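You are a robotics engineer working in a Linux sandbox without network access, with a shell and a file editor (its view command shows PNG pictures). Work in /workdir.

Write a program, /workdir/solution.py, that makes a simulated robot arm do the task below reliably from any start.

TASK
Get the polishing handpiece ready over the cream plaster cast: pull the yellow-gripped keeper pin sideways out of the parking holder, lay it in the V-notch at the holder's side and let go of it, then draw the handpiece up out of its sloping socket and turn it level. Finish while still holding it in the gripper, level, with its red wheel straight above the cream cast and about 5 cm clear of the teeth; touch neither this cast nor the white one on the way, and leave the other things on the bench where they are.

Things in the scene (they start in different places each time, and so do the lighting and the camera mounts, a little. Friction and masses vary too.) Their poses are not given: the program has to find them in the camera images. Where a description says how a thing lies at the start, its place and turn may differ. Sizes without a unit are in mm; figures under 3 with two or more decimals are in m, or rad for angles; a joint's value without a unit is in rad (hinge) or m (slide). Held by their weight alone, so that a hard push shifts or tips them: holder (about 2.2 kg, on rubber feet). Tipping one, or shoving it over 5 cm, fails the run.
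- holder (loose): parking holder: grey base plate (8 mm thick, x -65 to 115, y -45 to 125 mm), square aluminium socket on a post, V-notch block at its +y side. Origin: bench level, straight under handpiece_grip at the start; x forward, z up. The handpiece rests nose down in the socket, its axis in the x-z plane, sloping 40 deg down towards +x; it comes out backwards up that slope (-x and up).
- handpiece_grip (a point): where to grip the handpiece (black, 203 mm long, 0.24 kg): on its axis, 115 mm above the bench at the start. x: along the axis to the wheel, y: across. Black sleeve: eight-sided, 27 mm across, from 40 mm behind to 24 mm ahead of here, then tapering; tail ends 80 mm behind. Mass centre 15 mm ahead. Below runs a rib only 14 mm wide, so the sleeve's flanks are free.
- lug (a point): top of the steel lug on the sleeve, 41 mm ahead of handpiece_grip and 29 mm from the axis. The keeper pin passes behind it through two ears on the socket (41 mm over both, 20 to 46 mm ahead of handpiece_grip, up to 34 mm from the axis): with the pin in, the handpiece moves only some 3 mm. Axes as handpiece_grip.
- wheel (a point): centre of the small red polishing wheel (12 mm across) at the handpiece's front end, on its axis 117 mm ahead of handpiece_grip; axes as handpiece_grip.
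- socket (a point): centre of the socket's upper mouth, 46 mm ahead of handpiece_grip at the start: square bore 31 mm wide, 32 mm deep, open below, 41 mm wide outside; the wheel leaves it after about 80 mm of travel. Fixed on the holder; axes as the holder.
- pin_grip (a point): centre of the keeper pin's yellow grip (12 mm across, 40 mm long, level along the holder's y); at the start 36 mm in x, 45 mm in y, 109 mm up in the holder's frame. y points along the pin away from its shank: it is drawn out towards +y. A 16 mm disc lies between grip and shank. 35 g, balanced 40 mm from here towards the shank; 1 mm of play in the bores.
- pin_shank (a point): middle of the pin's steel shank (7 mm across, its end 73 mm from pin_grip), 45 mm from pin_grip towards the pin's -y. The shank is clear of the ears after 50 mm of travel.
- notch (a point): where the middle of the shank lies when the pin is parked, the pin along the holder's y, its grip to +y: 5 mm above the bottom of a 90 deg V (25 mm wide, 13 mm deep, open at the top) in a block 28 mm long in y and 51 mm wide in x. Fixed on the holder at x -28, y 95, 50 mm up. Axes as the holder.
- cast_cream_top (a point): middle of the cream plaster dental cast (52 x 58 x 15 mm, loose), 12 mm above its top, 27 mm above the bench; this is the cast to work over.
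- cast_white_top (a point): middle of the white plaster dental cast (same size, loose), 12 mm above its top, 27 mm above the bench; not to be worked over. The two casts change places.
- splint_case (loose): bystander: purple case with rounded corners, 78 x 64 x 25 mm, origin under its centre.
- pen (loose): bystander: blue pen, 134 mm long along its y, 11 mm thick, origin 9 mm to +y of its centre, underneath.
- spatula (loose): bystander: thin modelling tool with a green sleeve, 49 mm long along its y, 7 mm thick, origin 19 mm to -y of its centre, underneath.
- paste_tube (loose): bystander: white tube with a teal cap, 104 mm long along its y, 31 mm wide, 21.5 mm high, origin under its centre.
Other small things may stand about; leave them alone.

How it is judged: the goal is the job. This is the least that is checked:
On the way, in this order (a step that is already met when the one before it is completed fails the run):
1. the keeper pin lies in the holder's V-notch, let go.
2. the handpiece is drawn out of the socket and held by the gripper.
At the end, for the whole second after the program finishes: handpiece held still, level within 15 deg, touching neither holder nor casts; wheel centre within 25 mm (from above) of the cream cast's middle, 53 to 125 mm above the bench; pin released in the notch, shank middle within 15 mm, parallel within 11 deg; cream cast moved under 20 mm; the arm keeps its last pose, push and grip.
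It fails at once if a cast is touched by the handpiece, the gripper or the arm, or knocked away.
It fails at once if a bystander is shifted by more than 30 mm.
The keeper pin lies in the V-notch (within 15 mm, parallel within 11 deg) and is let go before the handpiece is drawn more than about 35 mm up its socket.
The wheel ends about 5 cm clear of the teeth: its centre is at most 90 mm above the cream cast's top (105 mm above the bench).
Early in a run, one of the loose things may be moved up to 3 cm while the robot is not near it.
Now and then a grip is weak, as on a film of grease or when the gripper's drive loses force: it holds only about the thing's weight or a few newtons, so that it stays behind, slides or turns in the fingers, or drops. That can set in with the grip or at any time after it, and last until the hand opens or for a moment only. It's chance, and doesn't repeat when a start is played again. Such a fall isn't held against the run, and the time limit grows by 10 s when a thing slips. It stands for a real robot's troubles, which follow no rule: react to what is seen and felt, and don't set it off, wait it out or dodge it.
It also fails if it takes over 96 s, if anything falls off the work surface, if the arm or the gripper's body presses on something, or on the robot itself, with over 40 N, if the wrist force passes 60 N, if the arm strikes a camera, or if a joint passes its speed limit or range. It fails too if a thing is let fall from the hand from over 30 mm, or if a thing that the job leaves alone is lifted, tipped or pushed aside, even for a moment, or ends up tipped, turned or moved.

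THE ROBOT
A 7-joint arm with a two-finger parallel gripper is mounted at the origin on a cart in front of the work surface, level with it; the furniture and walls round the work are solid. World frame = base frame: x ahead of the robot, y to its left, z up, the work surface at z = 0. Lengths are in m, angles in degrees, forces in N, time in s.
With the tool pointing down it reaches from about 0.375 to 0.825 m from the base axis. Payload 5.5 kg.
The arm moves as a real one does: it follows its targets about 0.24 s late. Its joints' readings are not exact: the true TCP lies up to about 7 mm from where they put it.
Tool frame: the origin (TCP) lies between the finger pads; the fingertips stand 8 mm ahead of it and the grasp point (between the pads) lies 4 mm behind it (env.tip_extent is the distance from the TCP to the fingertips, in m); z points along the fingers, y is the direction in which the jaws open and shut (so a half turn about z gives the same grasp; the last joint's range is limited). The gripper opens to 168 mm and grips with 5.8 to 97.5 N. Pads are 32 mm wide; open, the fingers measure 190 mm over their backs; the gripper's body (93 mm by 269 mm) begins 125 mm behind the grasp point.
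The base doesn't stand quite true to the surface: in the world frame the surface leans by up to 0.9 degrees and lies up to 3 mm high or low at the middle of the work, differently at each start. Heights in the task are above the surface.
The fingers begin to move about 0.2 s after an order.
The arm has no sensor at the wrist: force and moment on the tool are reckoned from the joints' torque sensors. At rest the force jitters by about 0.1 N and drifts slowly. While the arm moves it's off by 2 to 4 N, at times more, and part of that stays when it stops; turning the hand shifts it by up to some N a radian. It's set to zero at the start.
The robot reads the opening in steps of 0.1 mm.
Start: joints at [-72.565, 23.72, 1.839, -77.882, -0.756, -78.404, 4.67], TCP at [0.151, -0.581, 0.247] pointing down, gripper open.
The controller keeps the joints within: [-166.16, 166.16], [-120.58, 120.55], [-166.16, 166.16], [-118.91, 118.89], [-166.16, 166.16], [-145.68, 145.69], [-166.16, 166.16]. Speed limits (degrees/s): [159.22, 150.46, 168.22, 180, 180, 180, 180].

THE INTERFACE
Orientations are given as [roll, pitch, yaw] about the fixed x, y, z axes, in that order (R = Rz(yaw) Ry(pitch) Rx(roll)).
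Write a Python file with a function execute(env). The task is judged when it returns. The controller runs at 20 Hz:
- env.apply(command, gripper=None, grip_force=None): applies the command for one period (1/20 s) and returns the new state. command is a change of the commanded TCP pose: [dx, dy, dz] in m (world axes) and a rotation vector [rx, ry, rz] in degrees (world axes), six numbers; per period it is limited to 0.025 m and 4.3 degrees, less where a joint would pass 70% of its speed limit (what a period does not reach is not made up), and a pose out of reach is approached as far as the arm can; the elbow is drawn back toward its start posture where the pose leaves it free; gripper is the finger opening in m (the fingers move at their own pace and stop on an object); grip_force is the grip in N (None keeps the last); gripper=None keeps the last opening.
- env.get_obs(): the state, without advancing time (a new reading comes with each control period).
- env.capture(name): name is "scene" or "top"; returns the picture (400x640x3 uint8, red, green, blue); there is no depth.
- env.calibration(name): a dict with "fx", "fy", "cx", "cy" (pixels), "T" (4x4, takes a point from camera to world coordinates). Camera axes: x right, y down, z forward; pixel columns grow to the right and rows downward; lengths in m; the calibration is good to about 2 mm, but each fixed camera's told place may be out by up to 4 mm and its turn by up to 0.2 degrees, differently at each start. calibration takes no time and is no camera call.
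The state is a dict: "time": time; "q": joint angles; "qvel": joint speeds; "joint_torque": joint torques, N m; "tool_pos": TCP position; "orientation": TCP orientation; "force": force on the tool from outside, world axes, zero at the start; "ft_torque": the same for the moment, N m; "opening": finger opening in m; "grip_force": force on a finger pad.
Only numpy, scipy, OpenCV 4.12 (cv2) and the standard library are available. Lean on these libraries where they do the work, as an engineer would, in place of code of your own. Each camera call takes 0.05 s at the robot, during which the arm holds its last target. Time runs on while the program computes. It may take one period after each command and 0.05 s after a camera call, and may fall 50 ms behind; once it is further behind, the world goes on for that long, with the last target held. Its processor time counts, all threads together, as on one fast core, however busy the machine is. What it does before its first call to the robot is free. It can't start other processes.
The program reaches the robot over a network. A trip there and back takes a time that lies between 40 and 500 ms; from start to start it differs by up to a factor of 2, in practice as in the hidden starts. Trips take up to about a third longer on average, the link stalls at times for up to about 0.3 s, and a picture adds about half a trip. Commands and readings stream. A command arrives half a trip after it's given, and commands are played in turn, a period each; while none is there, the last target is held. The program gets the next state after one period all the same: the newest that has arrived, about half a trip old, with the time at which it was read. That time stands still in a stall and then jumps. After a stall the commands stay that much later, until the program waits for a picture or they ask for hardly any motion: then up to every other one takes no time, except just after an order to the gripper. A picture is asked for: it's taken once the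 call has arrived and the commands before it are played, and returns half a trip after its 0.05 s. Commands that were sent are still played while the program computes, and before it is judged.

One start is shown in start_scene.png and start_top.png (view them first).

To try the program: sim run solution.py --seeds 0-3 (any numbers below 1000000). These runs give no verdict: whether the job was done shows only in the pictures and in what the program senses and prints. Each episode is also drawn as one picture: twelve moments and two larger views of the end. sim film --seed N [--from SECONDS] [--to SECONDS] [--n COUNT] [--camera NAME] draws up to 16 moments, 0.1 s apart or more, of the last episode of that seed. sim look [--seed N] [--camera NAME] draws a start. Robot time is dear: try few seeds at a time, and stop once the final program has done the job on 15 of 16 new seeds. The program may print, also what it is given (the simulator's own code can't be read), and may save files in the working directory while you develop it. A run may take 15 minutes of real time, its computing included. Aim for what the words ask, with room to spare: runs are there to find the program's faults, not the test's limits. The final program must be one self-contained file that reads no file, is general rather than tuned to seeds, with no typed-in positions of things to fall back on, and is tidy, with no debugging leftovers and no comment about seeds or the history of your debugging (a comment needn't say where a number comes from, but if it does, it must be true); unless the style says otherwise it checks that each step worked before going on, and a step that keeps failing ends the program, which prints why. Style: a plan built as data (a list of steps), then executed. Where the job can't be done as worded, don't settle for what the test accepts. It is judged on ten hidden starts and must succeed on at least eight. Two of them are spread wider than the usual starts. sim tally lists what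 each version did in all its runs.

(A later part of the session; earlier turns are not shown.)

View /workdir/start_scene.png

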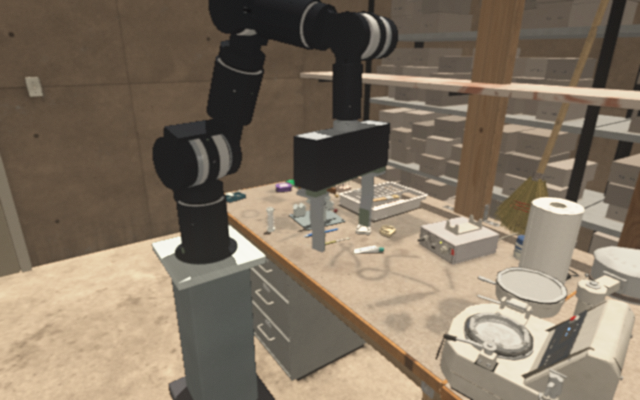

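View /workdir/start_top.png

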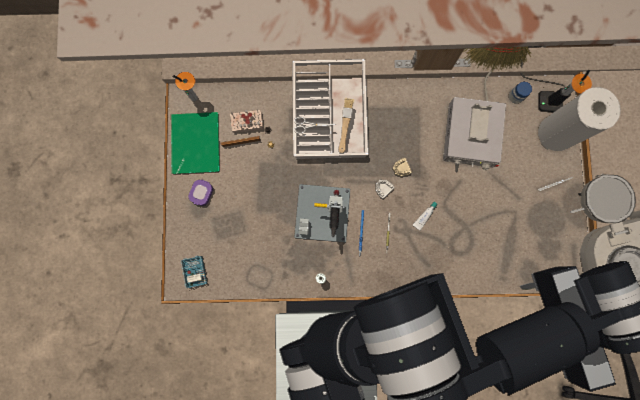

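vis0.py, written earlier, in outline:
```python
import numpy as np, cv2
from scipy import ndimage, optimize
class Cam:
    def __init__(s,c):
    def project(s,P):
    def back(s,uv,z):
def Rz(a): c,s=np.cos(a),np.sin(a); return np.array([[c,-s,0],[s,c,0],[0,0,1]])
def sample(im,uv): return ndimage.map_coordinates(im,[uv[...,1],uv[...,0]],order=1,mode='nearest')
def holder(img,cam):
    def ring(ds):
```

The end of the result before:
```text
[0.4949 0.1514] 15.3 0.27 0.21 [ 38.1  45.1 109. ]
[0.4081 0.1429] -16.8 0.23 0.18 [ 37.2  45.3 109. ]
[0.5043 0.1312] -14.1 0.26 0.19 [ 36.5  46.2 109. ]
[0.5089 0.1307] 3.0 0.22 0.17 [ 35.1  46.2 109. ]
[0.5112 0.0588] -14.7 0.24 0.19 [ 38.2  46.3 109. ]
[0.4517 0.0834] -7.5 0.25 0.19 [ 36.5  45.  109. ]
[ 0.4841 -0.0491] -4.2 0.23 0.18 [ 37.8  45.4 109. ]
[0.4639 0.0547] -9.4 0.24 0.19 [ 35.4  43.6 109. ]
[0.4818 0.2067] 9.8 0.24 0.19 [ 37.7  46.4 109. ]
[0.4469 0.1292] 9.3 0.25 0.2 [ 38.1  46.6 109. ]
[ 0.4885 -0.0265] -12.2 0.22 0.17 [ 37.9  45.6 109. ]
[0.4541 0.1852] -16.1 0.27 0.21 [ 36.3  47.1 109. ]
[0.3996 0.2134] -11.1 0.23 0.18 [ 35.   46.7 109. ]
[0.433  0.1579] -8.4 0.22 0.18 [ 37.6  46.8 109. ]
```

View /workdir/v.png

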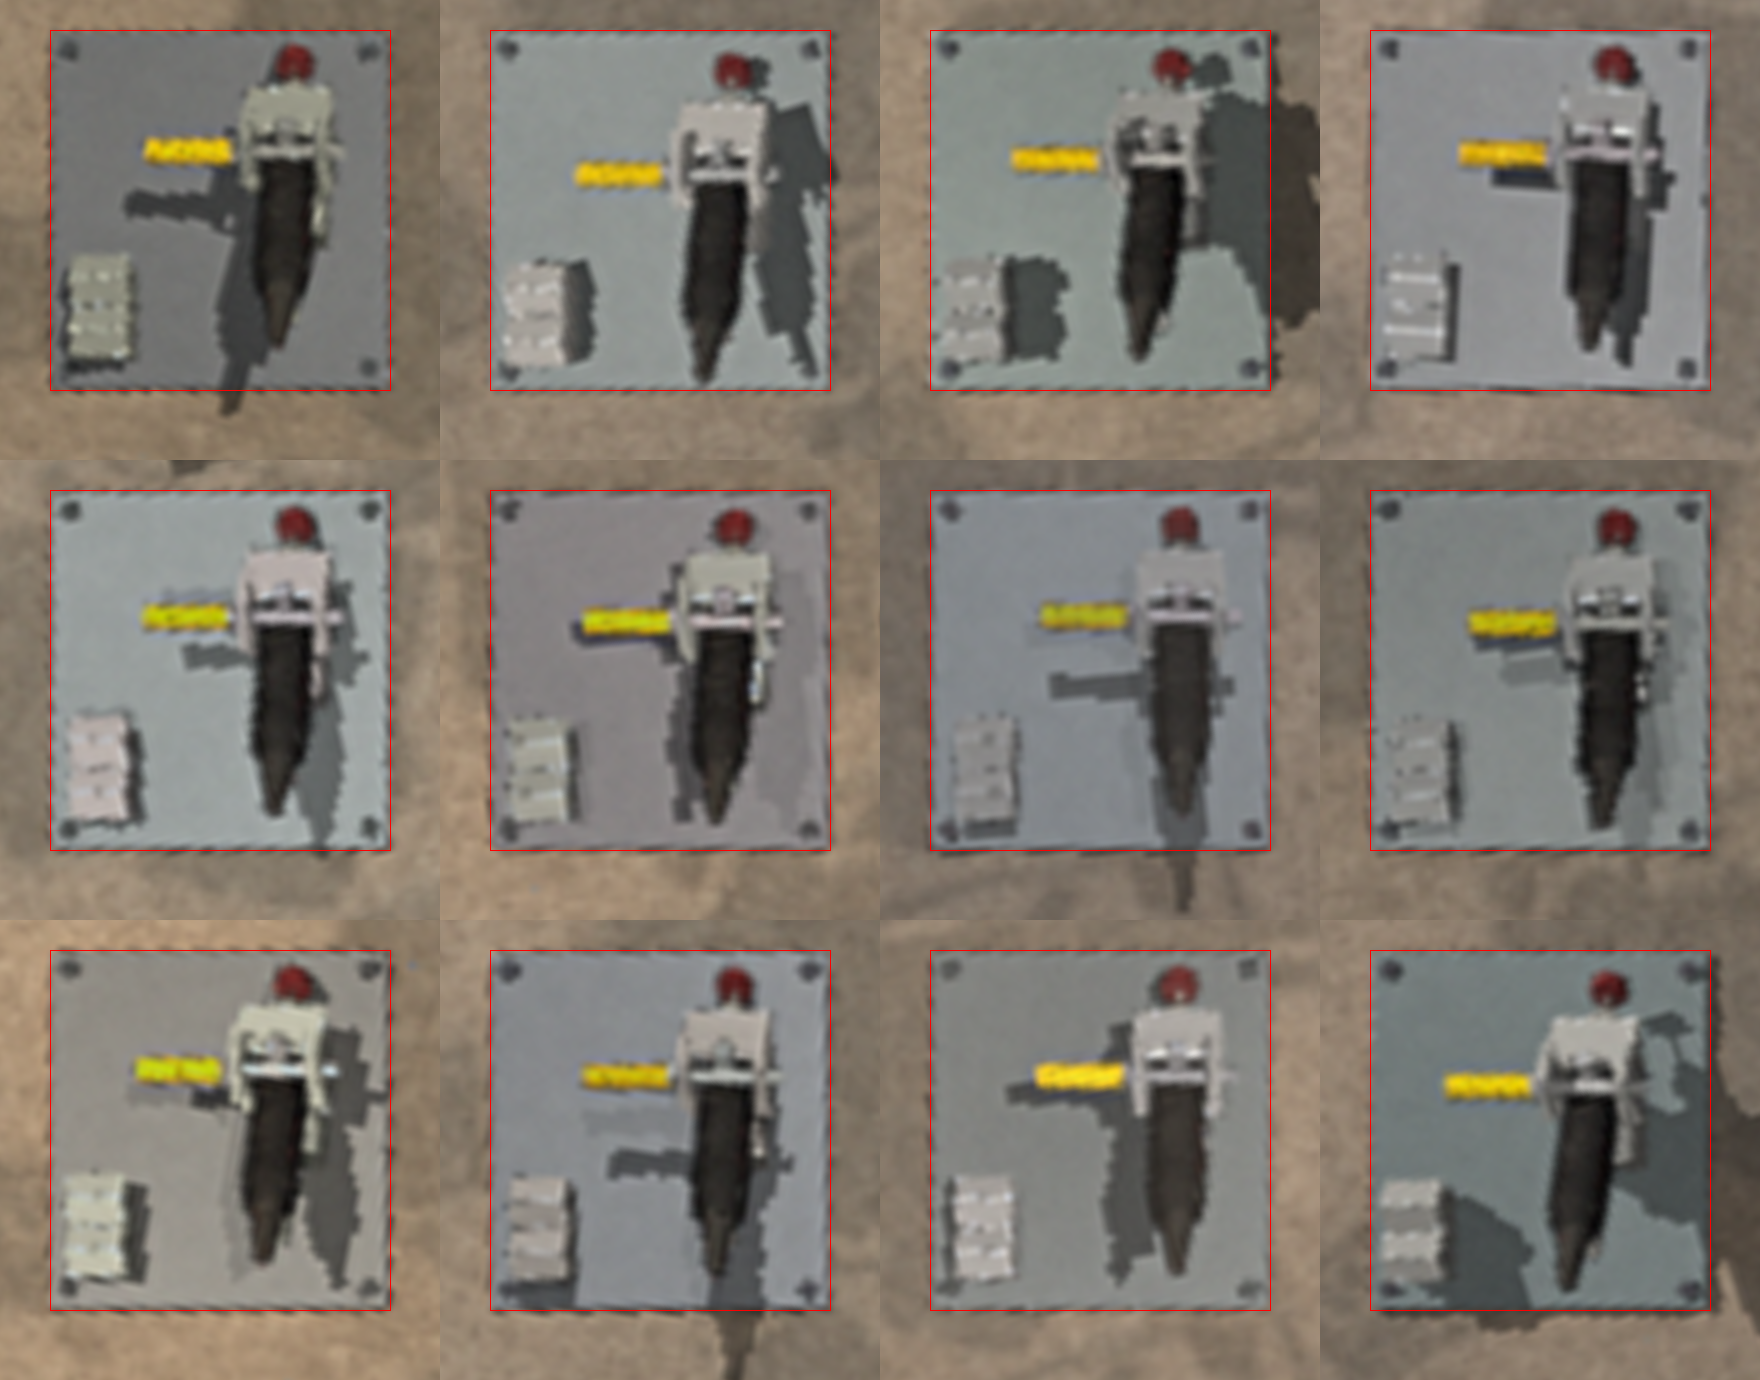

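```bash
cd /workdir; cat > mot0.py <<'E'
from scipy.spatial.transform import Rotation as Rot
import pickle,time
class Arm:
    def __init__(s,env):
        s.env=env; s.o=env.get_obs(); s.p=np.array(s.o['tool_pos']); s.r=Rot.from_euler('xyz',s.o['orientation'],degrees=True); s.log=[]; s.pics=[]; s.tag=''
    def tick(s,d=np.zeros(6),**k):
        s.o=s.env.apply(d,**k); s.log.append(dict(s.o,cmd=s.p.copy(),cr=s.r.as_quat(),tag=s.tag))
    def wait(s,t,**k):
        for i in range(int(t*20)): s.tick(**(k if i==0 else {}))
    def move(s,p,r=None,v=.25,w=50):
        r=s.r if r is None else r
        dp=np.array(p)-s.p; dr=(r*s.r.inv()).as_rotvec(degrees=True)
        n=int(max(np.linalg.norm(dp)/v*1.5,np.linalg.norm(dr)/w*1.5,.3)*20)+1
        u=np.linspace(0,1,n+1); u=np.diff(3*u**2-2*u**3)
        for k in u:
            s.p=s.p+dp*k; s.r=Rot.from_rotvec(dr*k,degrees=True)*s.r; s.tick(np.r_[dp*k,dr*k])
    def snap(s,tag):
        d={n:(s.env.capture(n),s.env.calibration(n)) for n in ('top','scene')}; s.tick(); s.pics.append((tag,d,s.o))
        print(tag,round(s.o['time'],2),((s.o['tool_pos']-s.p)*1000).round(1),s.o['q'].round(0),s.o['force'].round(1),s.o['opening'])
def ori(yaw,lean=0,spin=0):
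    return Rot.from_euler('z',yaw,degrees=True)*Rot.from_euler('y',lean,degrees=True)*Rot.from_euler('z',spin,degrees=True)*Rot.from_euler('x',180,degrees=True)
E
sed '/^if __name__/,$d' vis0.py > base0.py; cat base0.py mot0.py > e1.py; cat >> e1.py <<'E'
def execute(env):
    a=Arm(env); a.snap('start')
    cam=Cam(env.calibration('top')); p=holder(a.pics[0][1]['top'][0],cam)[0]; yaw=np.degrees(p[2]); H=lambda v:Rz(p[2])@v+[p[0],p[1],0]
    a.move([.45,-.3,.27],ori(-35,-10)); a.move([.55,-.1,.22],ori(0,-35)); a.wait(1); a.snap('cal open')
    a.wait(2,gripper=.06); a.snap('cal 60'); a.wait(2,gripper=0); a.snap('cal shut')
    a.move([.58,-.1,.15],ori(0,-25));a.wait(1); a.snap('cal2')
    a.move([.5,-.05,.25],ori(0,0)); a.wait(.5,gripper=.06)
    a.move(H([0.03,0,.25]),ori(yaw,20));a.wait(1); a.snap('hp')
    a.move(H([.036,.05,.2]),ori(yaw,0,-90)); a.wait(1); a.snap('pin')
    a.move(H([.036,.05,.15])); a.wait(1); a.snap('pin2')
    pickle.dump((a.log,a.pics,p),open('/workdir/data/e1_%d.pkl'%int(time.time()),'wb'))
E
sim run e1.py --seeds 0-1
```

```text
seed 0: ran (29.22 s)
  peaks (forces smoothed over 0.04 s; joint_speed as a share of its limit): {'wrist_N': 1.76, 'joint_speed': 0.62}
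  printed:
    start 0.92 [ 0.  -0.1  0.4] [-73.  24.   2. -78.  -1. -78.   5.] [ 0.1  0.1 -0.2] 0.167634
    cal open 6.9 [-1.7 -2.9  0.8] [  22.    3.  -32. -119.   16.  -25.  -22.] [-7.2 -4.3 -4.5] 0.167634
    cal 60 9.98 [-1.4 -3.   1.1] [  22.    3.  -32. -119.   16.  -25.  -22.] [-6.6 -3.7 -4.8] 0.060032
    cal shut 13.05 [-1.4 -3.   1.1] [  22.    3.  -32. -119.   16.  -25.  -22.] [-6.6 -3.7 -4.7] 0.000402
    cal2 15.62 [-1.2 -3.   1.2] [  14.   17.  -26. -110.   22.  -32.  -26.] [-8.4 -4.2 -3.2] 0.000402
    hp 20.3 [-1.4 -3.   1.2] [ 16.  24.  -4. -79.  11. -94.  28.] [-7.  -1.9  1.9] 0.060032
    pin 25.18 [-1.3 -3.   1.2] [ 34.  15. -10. -97.   3. -68. 131.] [ 3.5 -2.3 -1. ] 0.060032
    pin2 27.62 [-1.4 -2.9  1.1] [  33.   18.   -8. -102.    3.  -61.  130.] [ 3.2 -2.2 -0.8] 0.060032
seed 1: ran (26.56 s)
  peaks (forces smoothed over 0.04 s; joint_speed as a share of its limit): {'wrist_N': 1.68, 'joint_speed': 0.62}
  printed:
    start 0.65 [ 0.  -0.   0.4] [-73.  24.   2. -78.  -1. -78.   5.] [ 0.1 -0.1 -0. ] 0.167634
    cal open 6.29 [-1.7 -2.9  0.8] [  22.    3.  -32. -119.   16.  -25.  -22.] [-1.4  6.8  3.3] 0.167634
    cal 60 9.03 [-1.4 -3.   1.1] [  22.    3.  -32. -119.   16.  -25.  -22.] [-1.6  6.4  3.4] 0.060032
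    cal shut 11.78 [-1.4 -3.   1.1] [  22.    3.  -32. -119.   16.  -25.  -22.] [-1.8  6.4  3.3] 0.000402
    cal2 14.03 [-1.2 -2.9  1.2] [  14.   17.  -26. -110.   22.  -32.  -26.] [0.1 6.9 2.1] 0.000402
    hp 18.41 [-1.5 -3.   1.2] [  18.   36.    3.  -61.   -0. -103.    6.] [ 2.1  8.4 -1.5] 0.060032
    pin 22.97 [-1.3 -3.   1.1] [ 32.  23.  -8. -87.   4. -71.  98.] [0.5 1.2 0.5] 0.060032
    pin2 25.07 [-1.3 -3.   1.1] [ 30.  24.  -6. -92.   3. -64.  99.] [ 0.6  0.6 -0.3] 0.060032
seed 0 drawn, picture: /workdir/pics/film_16_0.png
seed 1 drawn, picture: /workdir/pics/film_16_1.png
2 run
```

View /workdir/pics/film_16_0.png

```bash
cd /workdir; cat > t.py <<'E'
import pickle,glob
from vis0 import *
log,pics,p=pickle.load(open(sorted(glob.glob('data/e1_*'))[0],'rb'))
rows=[]
for n in('top','scene'):
  ims=[]
  for tag,d,o in pics[1:]:
    cam=Cam(d[n][1]); uv=cam.project(o['tool_pos']); k=5
    im=cv2.getRectSubPix(d[n][0],(100,100),tuple(np.round(uv)))[...,::-1]; im=cv2.resize(im,None,fx=k,fy=k,interpolation=cv2.INTER_CUBIC)
    cv2.circle(im,tuple(((uv-np.round(uv)+50)*k).astype(int)),2,(0,0,255),-1); ims.append(im)
  ims.append(im*0); rows+= [cv2.hconcat(ims[:4]),cv2.hconcat(ims[4:])]
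cv2.imwrite('v.png',cv2.vconcat(rows))
E
python3 t.py
```

View /workdir/v.png

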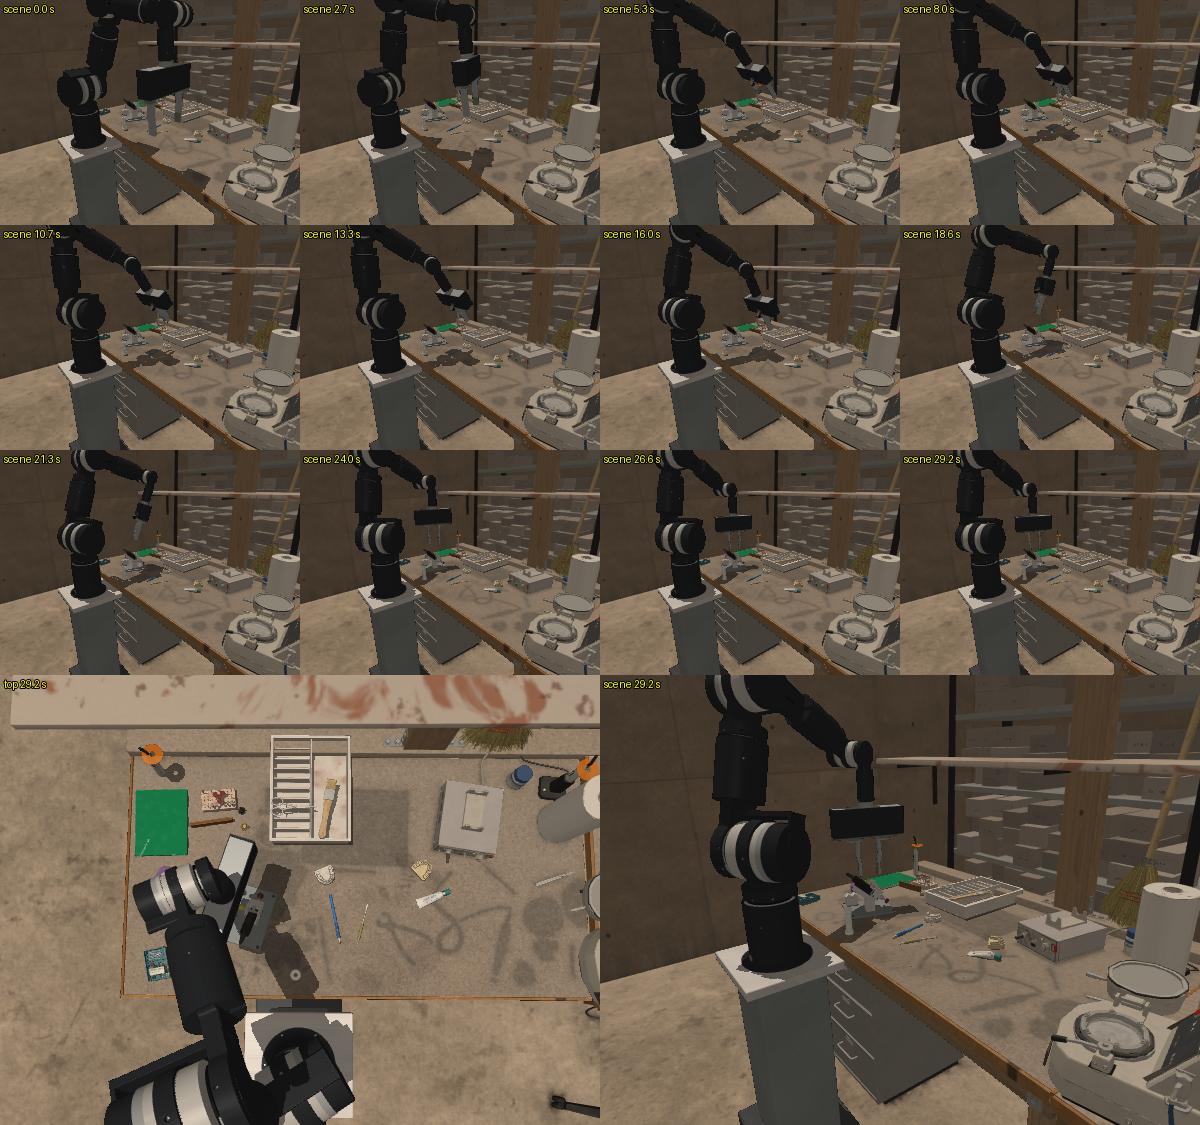

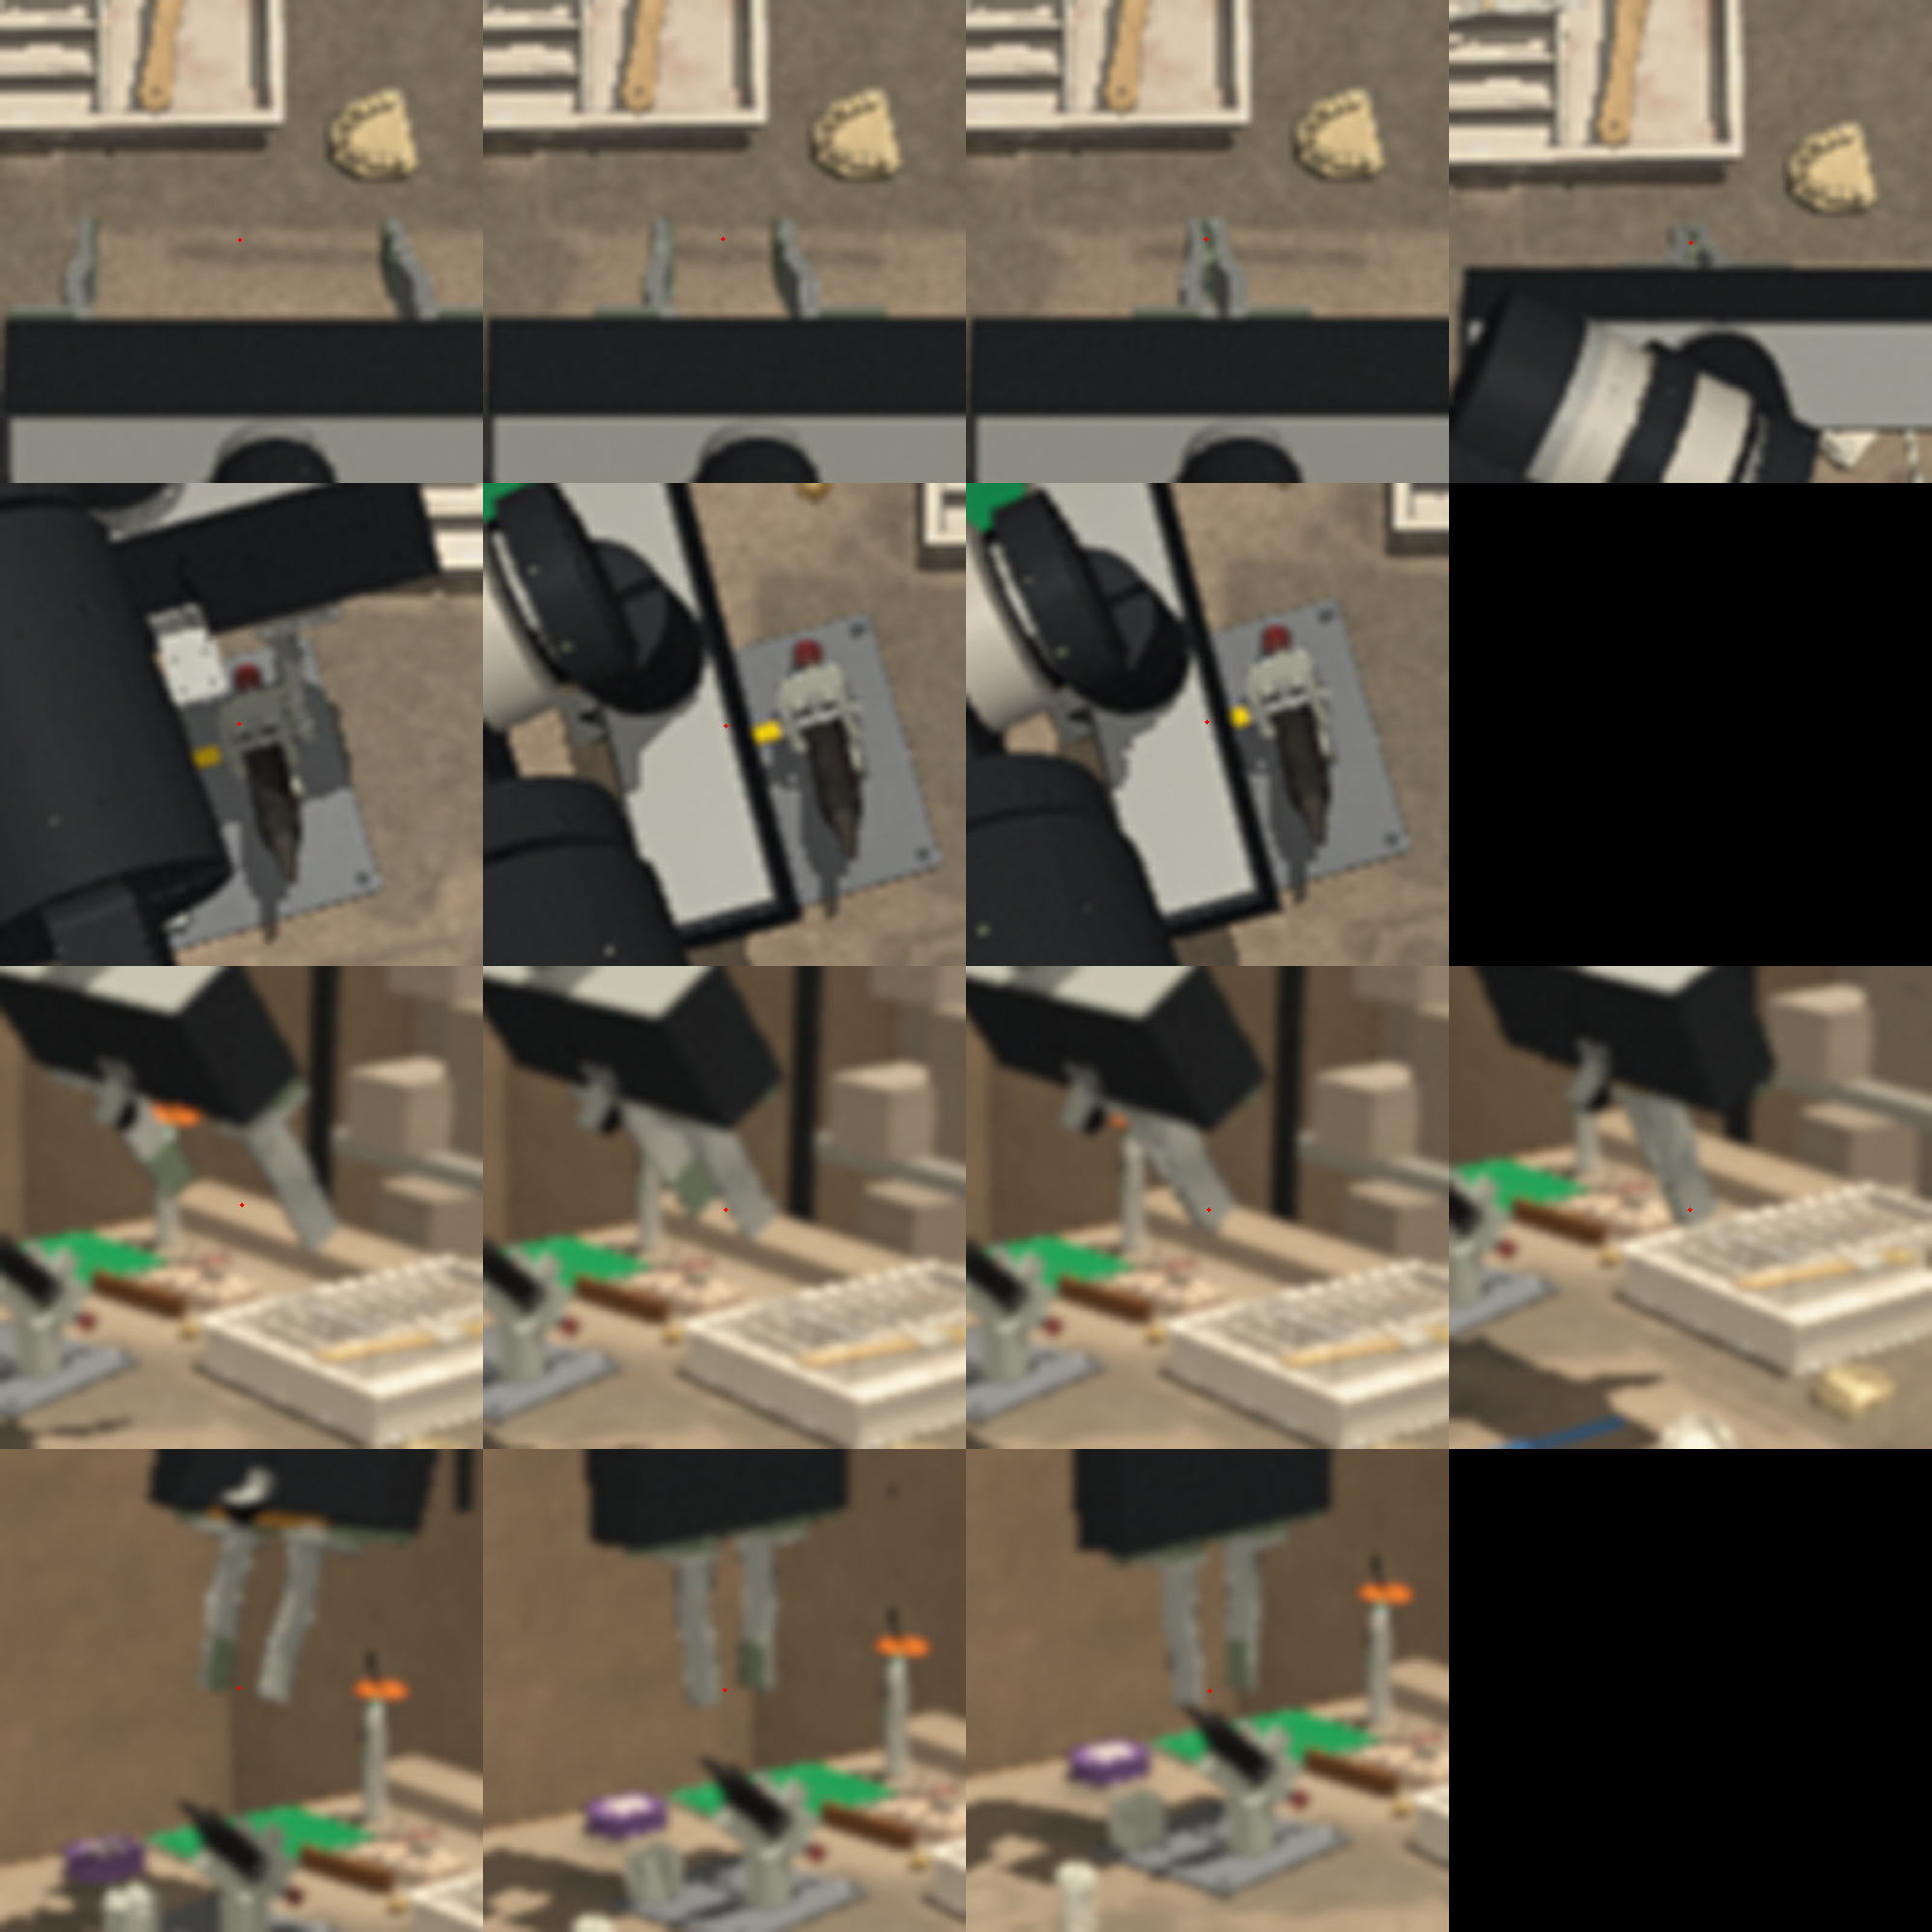

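```bash
cd /workdir; cat > fk.py <<'E'
import pickle,glob,numpy as np
from scipy.spatial.transform import Rotation as Rot
from scipy.optimize import least_squares
import itertools
log=sum([pickle.load(open(f,'rb'))[0] for f in sorted(glob.glob('data/e1_*'))],[])
L=log[::12]
Q=np.radians([o['q'] for o in L]); P=np.array([o['tool_pos'] for o in L]); R=Rot.from_euler('xyz',[o['orientation'] for o in L],degrees=True)
def rots(Q,s):
    r=Rot.identity(len(Q)); out=[]
    for i in range(7):
        r=r*Rot.from_euler('zy'[i%2],s[i]*Q[:,i]); out.append(r)
    return out
best=[]
for s in itertools.product([1,-1],repeat=7):
    e=rots(Q,s)[-1].inv()*R; best.append(((e*e.mean().inv()).magnitude().std()+(e*e.mean().inv()).magnitude().mean(),s,e.mean().as_euler('xyz',degrees=True)))
best.sort(key=lambda b:b[0]); print(best[:3])
s=best[0][1]; rs=rots(Q,s)
A=np.concatenate([np.tile([[0],[0],[1.]],(len(Q),1,1))]+[rs[i].as_matrix()[:,:,2:] for i in (1,3,5)],2).reshape(-1,4)
x,res,_,_=np.linalg.lstsq(A,P.ravel(),rcond=None); print(x,np.abs(A@x-P.ravel()).max())
import matplotlib
E
python3 fk.py; python3 - <<'E'
import pickle,glob,numpy as np
log=pickle.load(open(sorted(glob.glob('/workdir/data/e1_*'))[0],'rb'))[0]
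for o in log[-75:]: print(round(o['time'],2),(o['cmd'][2]*1000).round(1),(o['tool_pos'][2]*1000).round(1),o['force'].round(1),o['ft_torque'].round(2))
print([(round(o['time'],2),round(o['opening']*1000)) for o in log[115:165]])
E
```

```text
[(np.float64(5.065000553088292e-16), (1, 1, 1, -1, 1, -1, 1), array([  0.,   0., 180.])), (np.float64(0.3915013132609405), (1, 1, 1, -1, -1, -1, 1), array([   7.78763516,   -1.02381829, -167.52304151])), (np.float64(0.6655325807746372), (1, -1, 1, -1, 1, -1, 1), array([ -11.71397915,  -17.35454719, -177.91901705]))]
[0.35284283 0.32693508 0.44567758 0.29672554] 0.054023553594463675
19.96 221.0 233.7 [ 3.2  4.7 -1. ] [ 0.24 -0.58  0.44]
20.02 219.7 232.2 [ 3.2  4.3 -1.4] [ 0.24 -0.52  0.41]
20.07 218.4 230.9 [ 2.3  3.9 -1.6] [ 0.24 -0.46  0.35]
20.12 217.1 229.6 [ 3.3  4.3 -1.3] [ 0.2  -0.51  0.41]
20.17 215.8 228.3 [ 3.1  4.3 -1.2] [ 0.19 -0.49  0.4 ]
20.21 214.6 227.2 [ 2.7  3.4 -0.7] [ 0.12 -0.47  0.33]
20.27 213.4 225.7 [ 3.   2.9 -1.7] [ 0.17 -0.42  0.32]
20.32 212.2 224.4 [ 2.9  3.2 -1.9] [ 0.19 -0.39  0.35]
20.36 211.0 223.3 [ 2.   3.7 -1.7] [ 0.19 -0.35  0.31]
20.41 209.9 222.0 [ 3.2  3.3 -1.1] [ 0.14 -0.38  0.35]
20.47 208.8 220.5 [ 3.4  1.9 -1. ] [ 0.09 -0.38  0.32]
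20.52 207.8 219.2 [ 2.7  2.3 -0.1] [ 0.   -0.37  0.29]
20.56 206.8 218.2 [ 3.1  1.5 -0.1] [-0.02 -0.38  0.31]
20.61 205.9 216.9 [2.8 1.  0.1] [-0.04 -0.34  0.25]
20.67 205.0 215.5 [3.  0.3 0.3] [-0.09 -0.33  0.24]
20.71 204.2 214.5 [1.5 0.7 1.1] [-0.15 -0.28  0.13]
20.77 203.5 213.1 [1.2 0.3 0.8] [-0.12 -0.23  0.1 ]
20.81 202.8 212.1 [1.9 0.1 0.5] [-0.1  -0.24  0.16]
20.87 202.1 210.8 [ 1.7  0.8 -1.2] [ 0.08 -0.17  0.14]
20.92 201.6 209.8 [ 0.9  0.8 -1. ] [ 0.03 -0.15  0.1 ]
20.97 201.1 208.8 [1.8 1.  0.1] [-0.04 -0.16  0.16]
21.02 200.7 207.8 [ 1.9  0.6 -0. ] [-0.02 -0.16  0.18]
21.07 200.4 206.9 [1.4 0.1 0.3] [-0.06 -0.13  0.13]
21.12 200.2 206.0 [ 1.2 -0.3 -0.1] [-0.04 -0.11  0.1 ]
21.17 200.0 205.2 [ 2.1 -0.1 -0.5] [ 0.02 -0.11  0.18]
21.21 200.0 204.6 [ 2.3 -0.4 -0.5] [ 0.02 -0.11  0.19]
21.26 200.0 204.0 [ 1.4  0.7 -0.4] [ 0.02 -0.08  0.11]
21.32 200.0 203.2 [0.8 0.6 0.5] [-0.03 -0.06  0.1 ]
21.35 200.0 202.9 [0.7 0.6 0. ] [-0.01 -0.04  0.07]
21.41 200.0 202.3 [0.9 0.5 0.3] [-0.06 -0.03  0.07]
21.46 200.0 202.0 [0.1 1.  0.6] [-0.03 -0.    0.04]
21.52 200.0 201.8 [0.2 1.  0.6] [-0.01 -0.02  0.02]
21.56 200.0 201.7 [0.9 1.  0.9] [-0.03 -0.02  0.08]
21.61 200.0 201.7 [0.6 0.8 1. ] [-0.03 -0.02  0.06]
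21.66 200.0 201.7 [0.5 0.1 0.7] [-0.1  -0.03  0.03]
21.71 200.0 201.7 [0.1 0.1 0.6] [-0.09 -0.01  0.01]
21.77 200.0 201.5 [1.  0.4 0.6] [-0.06 -0.04  0.09]
21.81 200.0 201.4 [1.  0.8 0.6] [ 0.02 -0.02  0.08]
21.87 200.0 201.3 [0.5 1.2 0.7] [ 0.01 -0.01  0.07]
21.92 200.0 201.2 [0.5 1.2 0.7] [-0.    0.    0.05]
21.96 200.0 201.2 [0.4 0.8 0.4] [0.   0.01 0.03]
22.01 200.0 201.2 [0.7 0.8 0.2] [-0.   -0.01  0.04]
22.06 200.0 201.2 [0.5 0.8 0. ] [-0.02 -0.02  0.06]
22.12 200.0 201.2 [0.6 0.9 0.2] [-0.02 -0.02  0.04]
22.16 200.0 201.2 [0.7 0.9 0.3] [-0.02 -0.02  0.04]
22.21 200.0 201.2 [0.6 0.9 0.2] [-0.01 -0.01  0.05]
22.97 200.0 201.1 [0.5 1.2 0.5] [-0.02 -0.01  0.06]
23.02 197.2 201.1 [0.7 1.3 0.6] [-0.02 -0.02  0.05]
23.06 190.1 201.2 [0.5 1.3 0.6] [-0.02 -0.01  0.05]
23.11 180.3 201.2 [0.7 1.3 0.7] [-0.03 -0.01  0.05]
23.16 169.7 201.2 [0.7 1.  0.8] [-0.02 -0.01  0.05]
23.22 159.9 201.2 [0.8 1.  0.5] [-0.03 -0.01  0.05]
23.26 152.8 201.1 [0.8 1.1 0.8] [-0.04 -0.01  0.05]
23.31 150.0 200.7 [0.6 0.7 1.3] [-0.06  0.    0.06]
23.37 150.0 199.2 [0.5 0.5 1.7] [-0.05 -0.    0.03]
23.42 150.0 196.7 [0.9 0.9 2.5] [-0.04 -0.02  0.07]
23.46 150.0 193.0 [0.7 1.2 2.6] [-0.03 -0.01  0.06]
23.52 150.0 185.3 [1.  1.2 1.5] [-0.01 -0.02  0.04]
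23.57 150.0 177.3 [ 0.4  1.7 -0. ] [ 0.02 -0.    0.03]
23.62 150.0 169.6 [ 0.6  0.8 -0.7] [0.   0.   0.05]
23.67 150.0 163.2 [ 0.6  0.6 -1.2] [-0.02  0.    0.07]
23.72 150.0 158.6 [ 0.7  0.4 -1. ] [-0.04  0.    0.08]
23.76 150.0 156.1 [ 0.9  0.4 -0.9] [-0.02 -0.02  0.08]
23.82 150.0 154.1 [1.  0.3 0.1] [-0.04 -0.04  0.09]
23.87 150.0 153.3 [0.9 0.2 0.3] [-0.01 -0.03  0.09]
23.91 150.0 152.9 [ 1.1  0.3 -0.1] [ 0.   -0.04  0.08]
23.96 150.0 152.4 [ 1.3  0.2 -0.2] [ 0.   -0.04  0.09]
24.02 150.0 151.8 [ 0.9  0.5 -0.1] [ 0.01 -0.03  0.07]
24.07 150.0 151.4 [ 0.7  0.4 -0.4] [0.06 0.   0.06]
24.11 150.0 151.1 [ 0.7  0.3 -0.4] [ 0.03 -0.01  0.06]
24.16 150.0 150.8 [0.5 0.2 0.1] [-0.   -0.02  0.04]
24.22 150.0 150.5 [ 0.6  0.7 -0. ] [ 0.01 -0.01  0.06]
24.27 150.0 150.3 [0.3 0.4 0.3] [-0.02 -0.01  0.04]
24.32 150.0 150.0 [0.3 0.3 0.1] [-0.01 -0.02  0.03]
25.07 150.0 151.1 [ 0.6  0.6 -0.3] [ 0.03 -0.02  0.05]
[(7.09, 88), (7.14, 77), (7.19, 67), (7.23, 63), (7.28, 61), (7.34, 60), (7.39, 60), (7.44, 60), (7.49, 60), (7.54, 60), (7.58, 60), (7.63, 60), (7.69, 60), (7.73, 60), (7.78, 60), (7.83, 60), (7.89, 60), (7.94, 60), (7.99, 60), (8.04, 60), (8.09, 60), (8.13, 60), (8.18, 60), (8.23, 60), (8.28, 60), (9.03, 60), (9.08, 60), (9.13, 60), (9.19, 60), (9.23, 60), (9.29, 60), (9.34, 60), (9.39, 60), (9.43, 60), (9.49, 54), (9.54, 45), (9.58, 36), (9.64, 24), (9.69, 13), (9.74, 5), (9.79, 2), (9.84, 1), (9.88, 0), (9.94, 0), (9.98, 0), (10.03, 0), (10.08, 0), (10.14, 0), (10.19, 0), (10.24, 0)]
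Traceback (most recent call last):
  File "/workdir/fk.py", line 20, in <module>
    import matplotlib
ModuleNotFoundError: No module named 'matplotlib'
```

```bash
cd /workdir; sed -i '/^A=np/,$d' fk.py; cat >> fk.py <<'E'
A=np.concatenate([np.tile([[0],[0],[1.]],(len(Q),1,1)),rs[0].as_matrix()[:,:,:2],rs[1].as_matrix()[:,:,[0,2]],rs[2].as_matrix()[:,:,:2],rs[3].as_matrix()[:,:,[0,2]],rs[4].as_matrix()[:,:,:2],rs[5].as_matrix()[:,:,[0,2]],rs[6].as_matrix()[:,:,:2]],2); A=A.reshape(-1,A.shape[-1])
x,res,_,_=np.linalg.lstsq(A,P.ravel(),rcond=None); print(x.round(4),np.abs(A@x-P.ravel()).max())
E
python3 fk.py; cat > t.py <<'E'
import pickle,glob,itertools
from vis0 import *
from scipy.spatial.transform import Rotation as Rot
log,pics,p=pickle.load(open(sorted(glob.glob('data/e1_*'))[1],'rb'))
rows=[]
B=np.array(list(itertools.product([-.0465,.0465],[-.1345,.1345],[-.129,-.22])))
for n in('top','scene'):
  ims=[]
  for tag,d,o in [pics[i] for i in (0,1,5,7)]:
    cam=Cam(d[n][1]); R=Rot.from_euler('xyz',o['orientation'],degrees=True); W=R.apply(B)+o['tool_pos']; uv=np.round(cam.project(W.mean(0))); k=4
    im=cv2.getRectSubPix(d[n][0],(125,125),tuple(uv))[...,::-1]; im=cv2.resize(im,None,fx=k,fy=k,interpolation=cv2.INTER_CUBIC)
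    for q in cam.project(W): cv2.circle(im,tuple(((q-uv+62.5)*k).astype(int)),2,(0,0,255),-1)
    ims.append(im)
  rows+= [cv2.hconcat(ims[:4])]
cv2.imwrite('v.png',cv2.vconcat(rows))
E
python3 t.py
```

View /workdir/v.png

```text
[(np.float64(5.065000553088292e-16), (1, 1, 1, -1, 1, -1, 1), array([  0.,   0., 180.])), (np.float64(0.3915013132609405), (1, 1, 1, -1, -1, -1, 1), array([   7.78763516,   -1.02381829, -167.52304151])), (np.float64(0.6655325807746372), (1, -1, 1, -1, 1, -1, 1), array([ -11.71397915,  -17.35454719, -177.91901705]))]
[ 0.335  -0.      0.0998  0.      0.472   0.     -0.0827  0.      0.4137
 -0.     -0.0598  0.      0.4364  0.      0.    ] 8.881784197001252e-16
```

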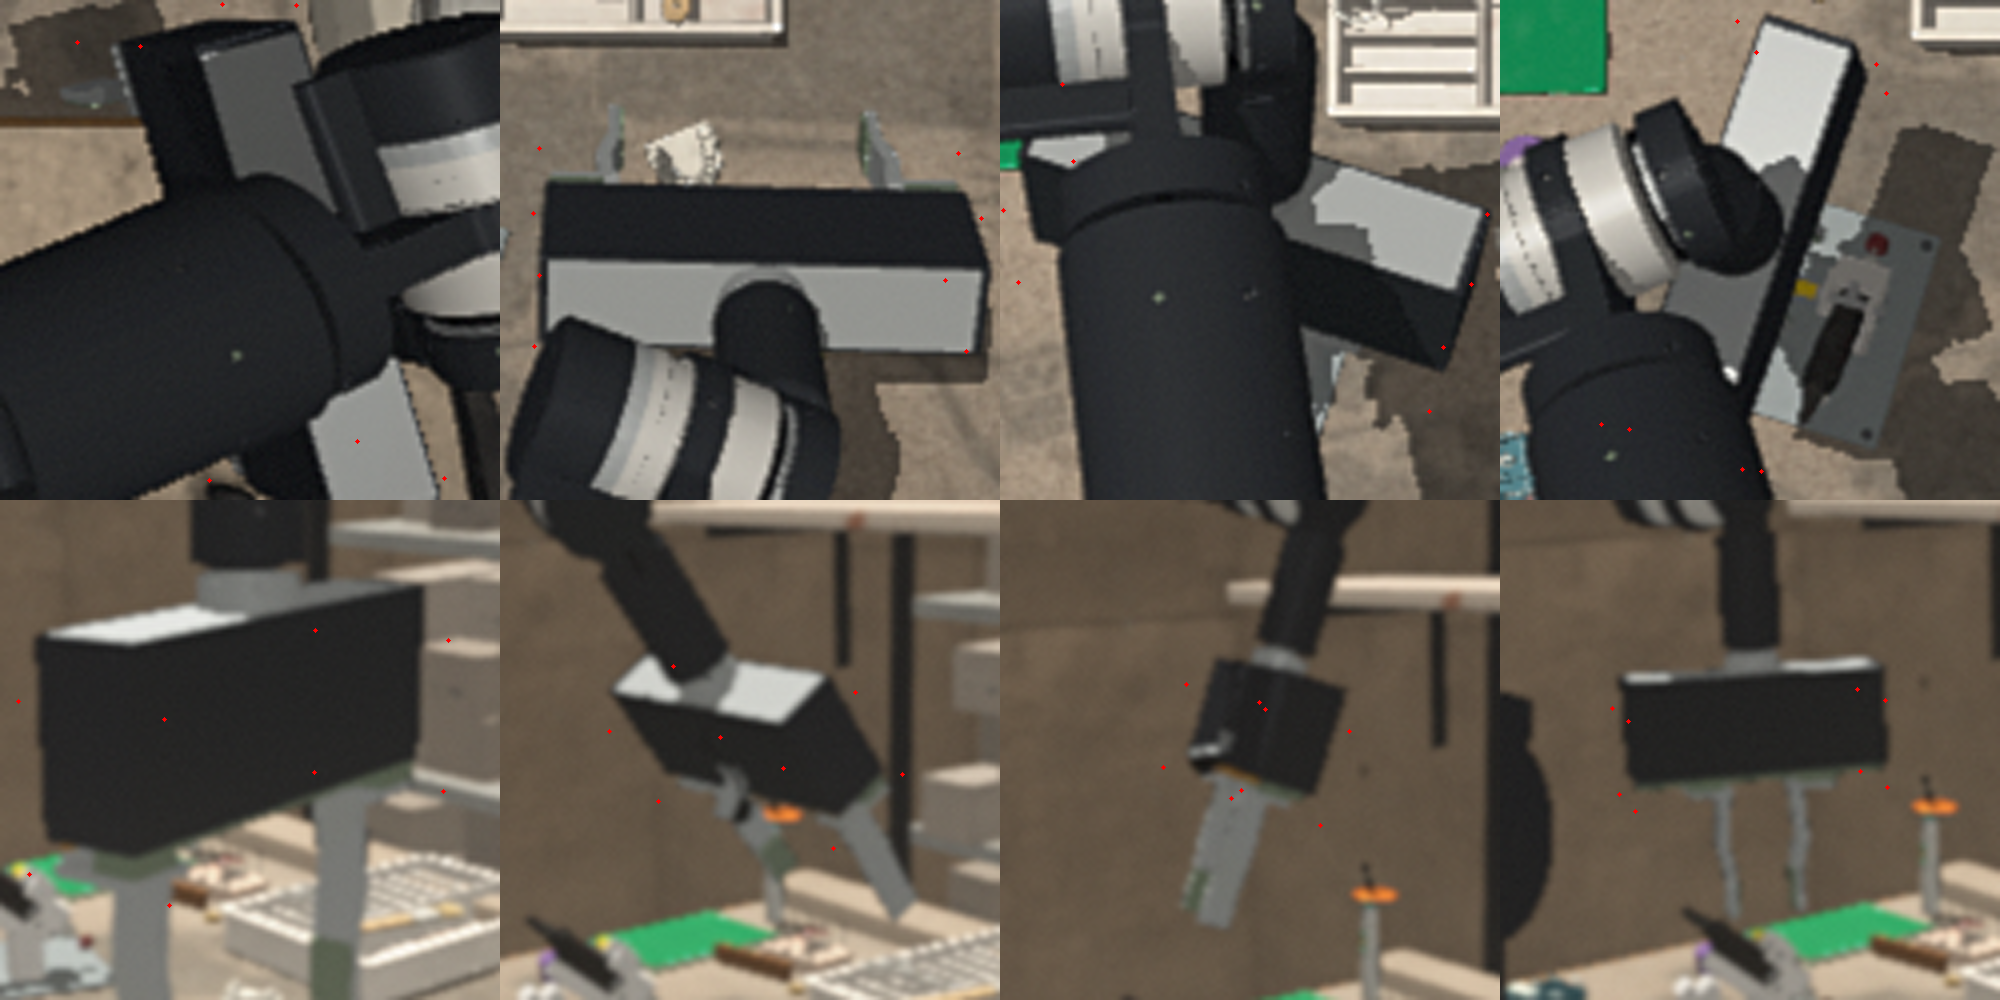

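```bash
cd /workdir; cat > t.py <<'E'
import pickle,glob
from vis0 import *
d,o=pickle.load(open(sorted(glob.glob('data/g_*'))[2],'rb'))
log,pics,p=pickle.load(open(sorted(glob.glob('data/e1_*'))[1],'rb')); d=pics[-1][1]
cv2.imwrite('v.png',cv2.resize(cv2.vconcat([d['top'][0],d['scene'][0]])[...,::-1],None,fx=2,fy=2,interpolation=cv2.INTER_CUBIC))
E
python3 t.py
```

View /workdir/v.png

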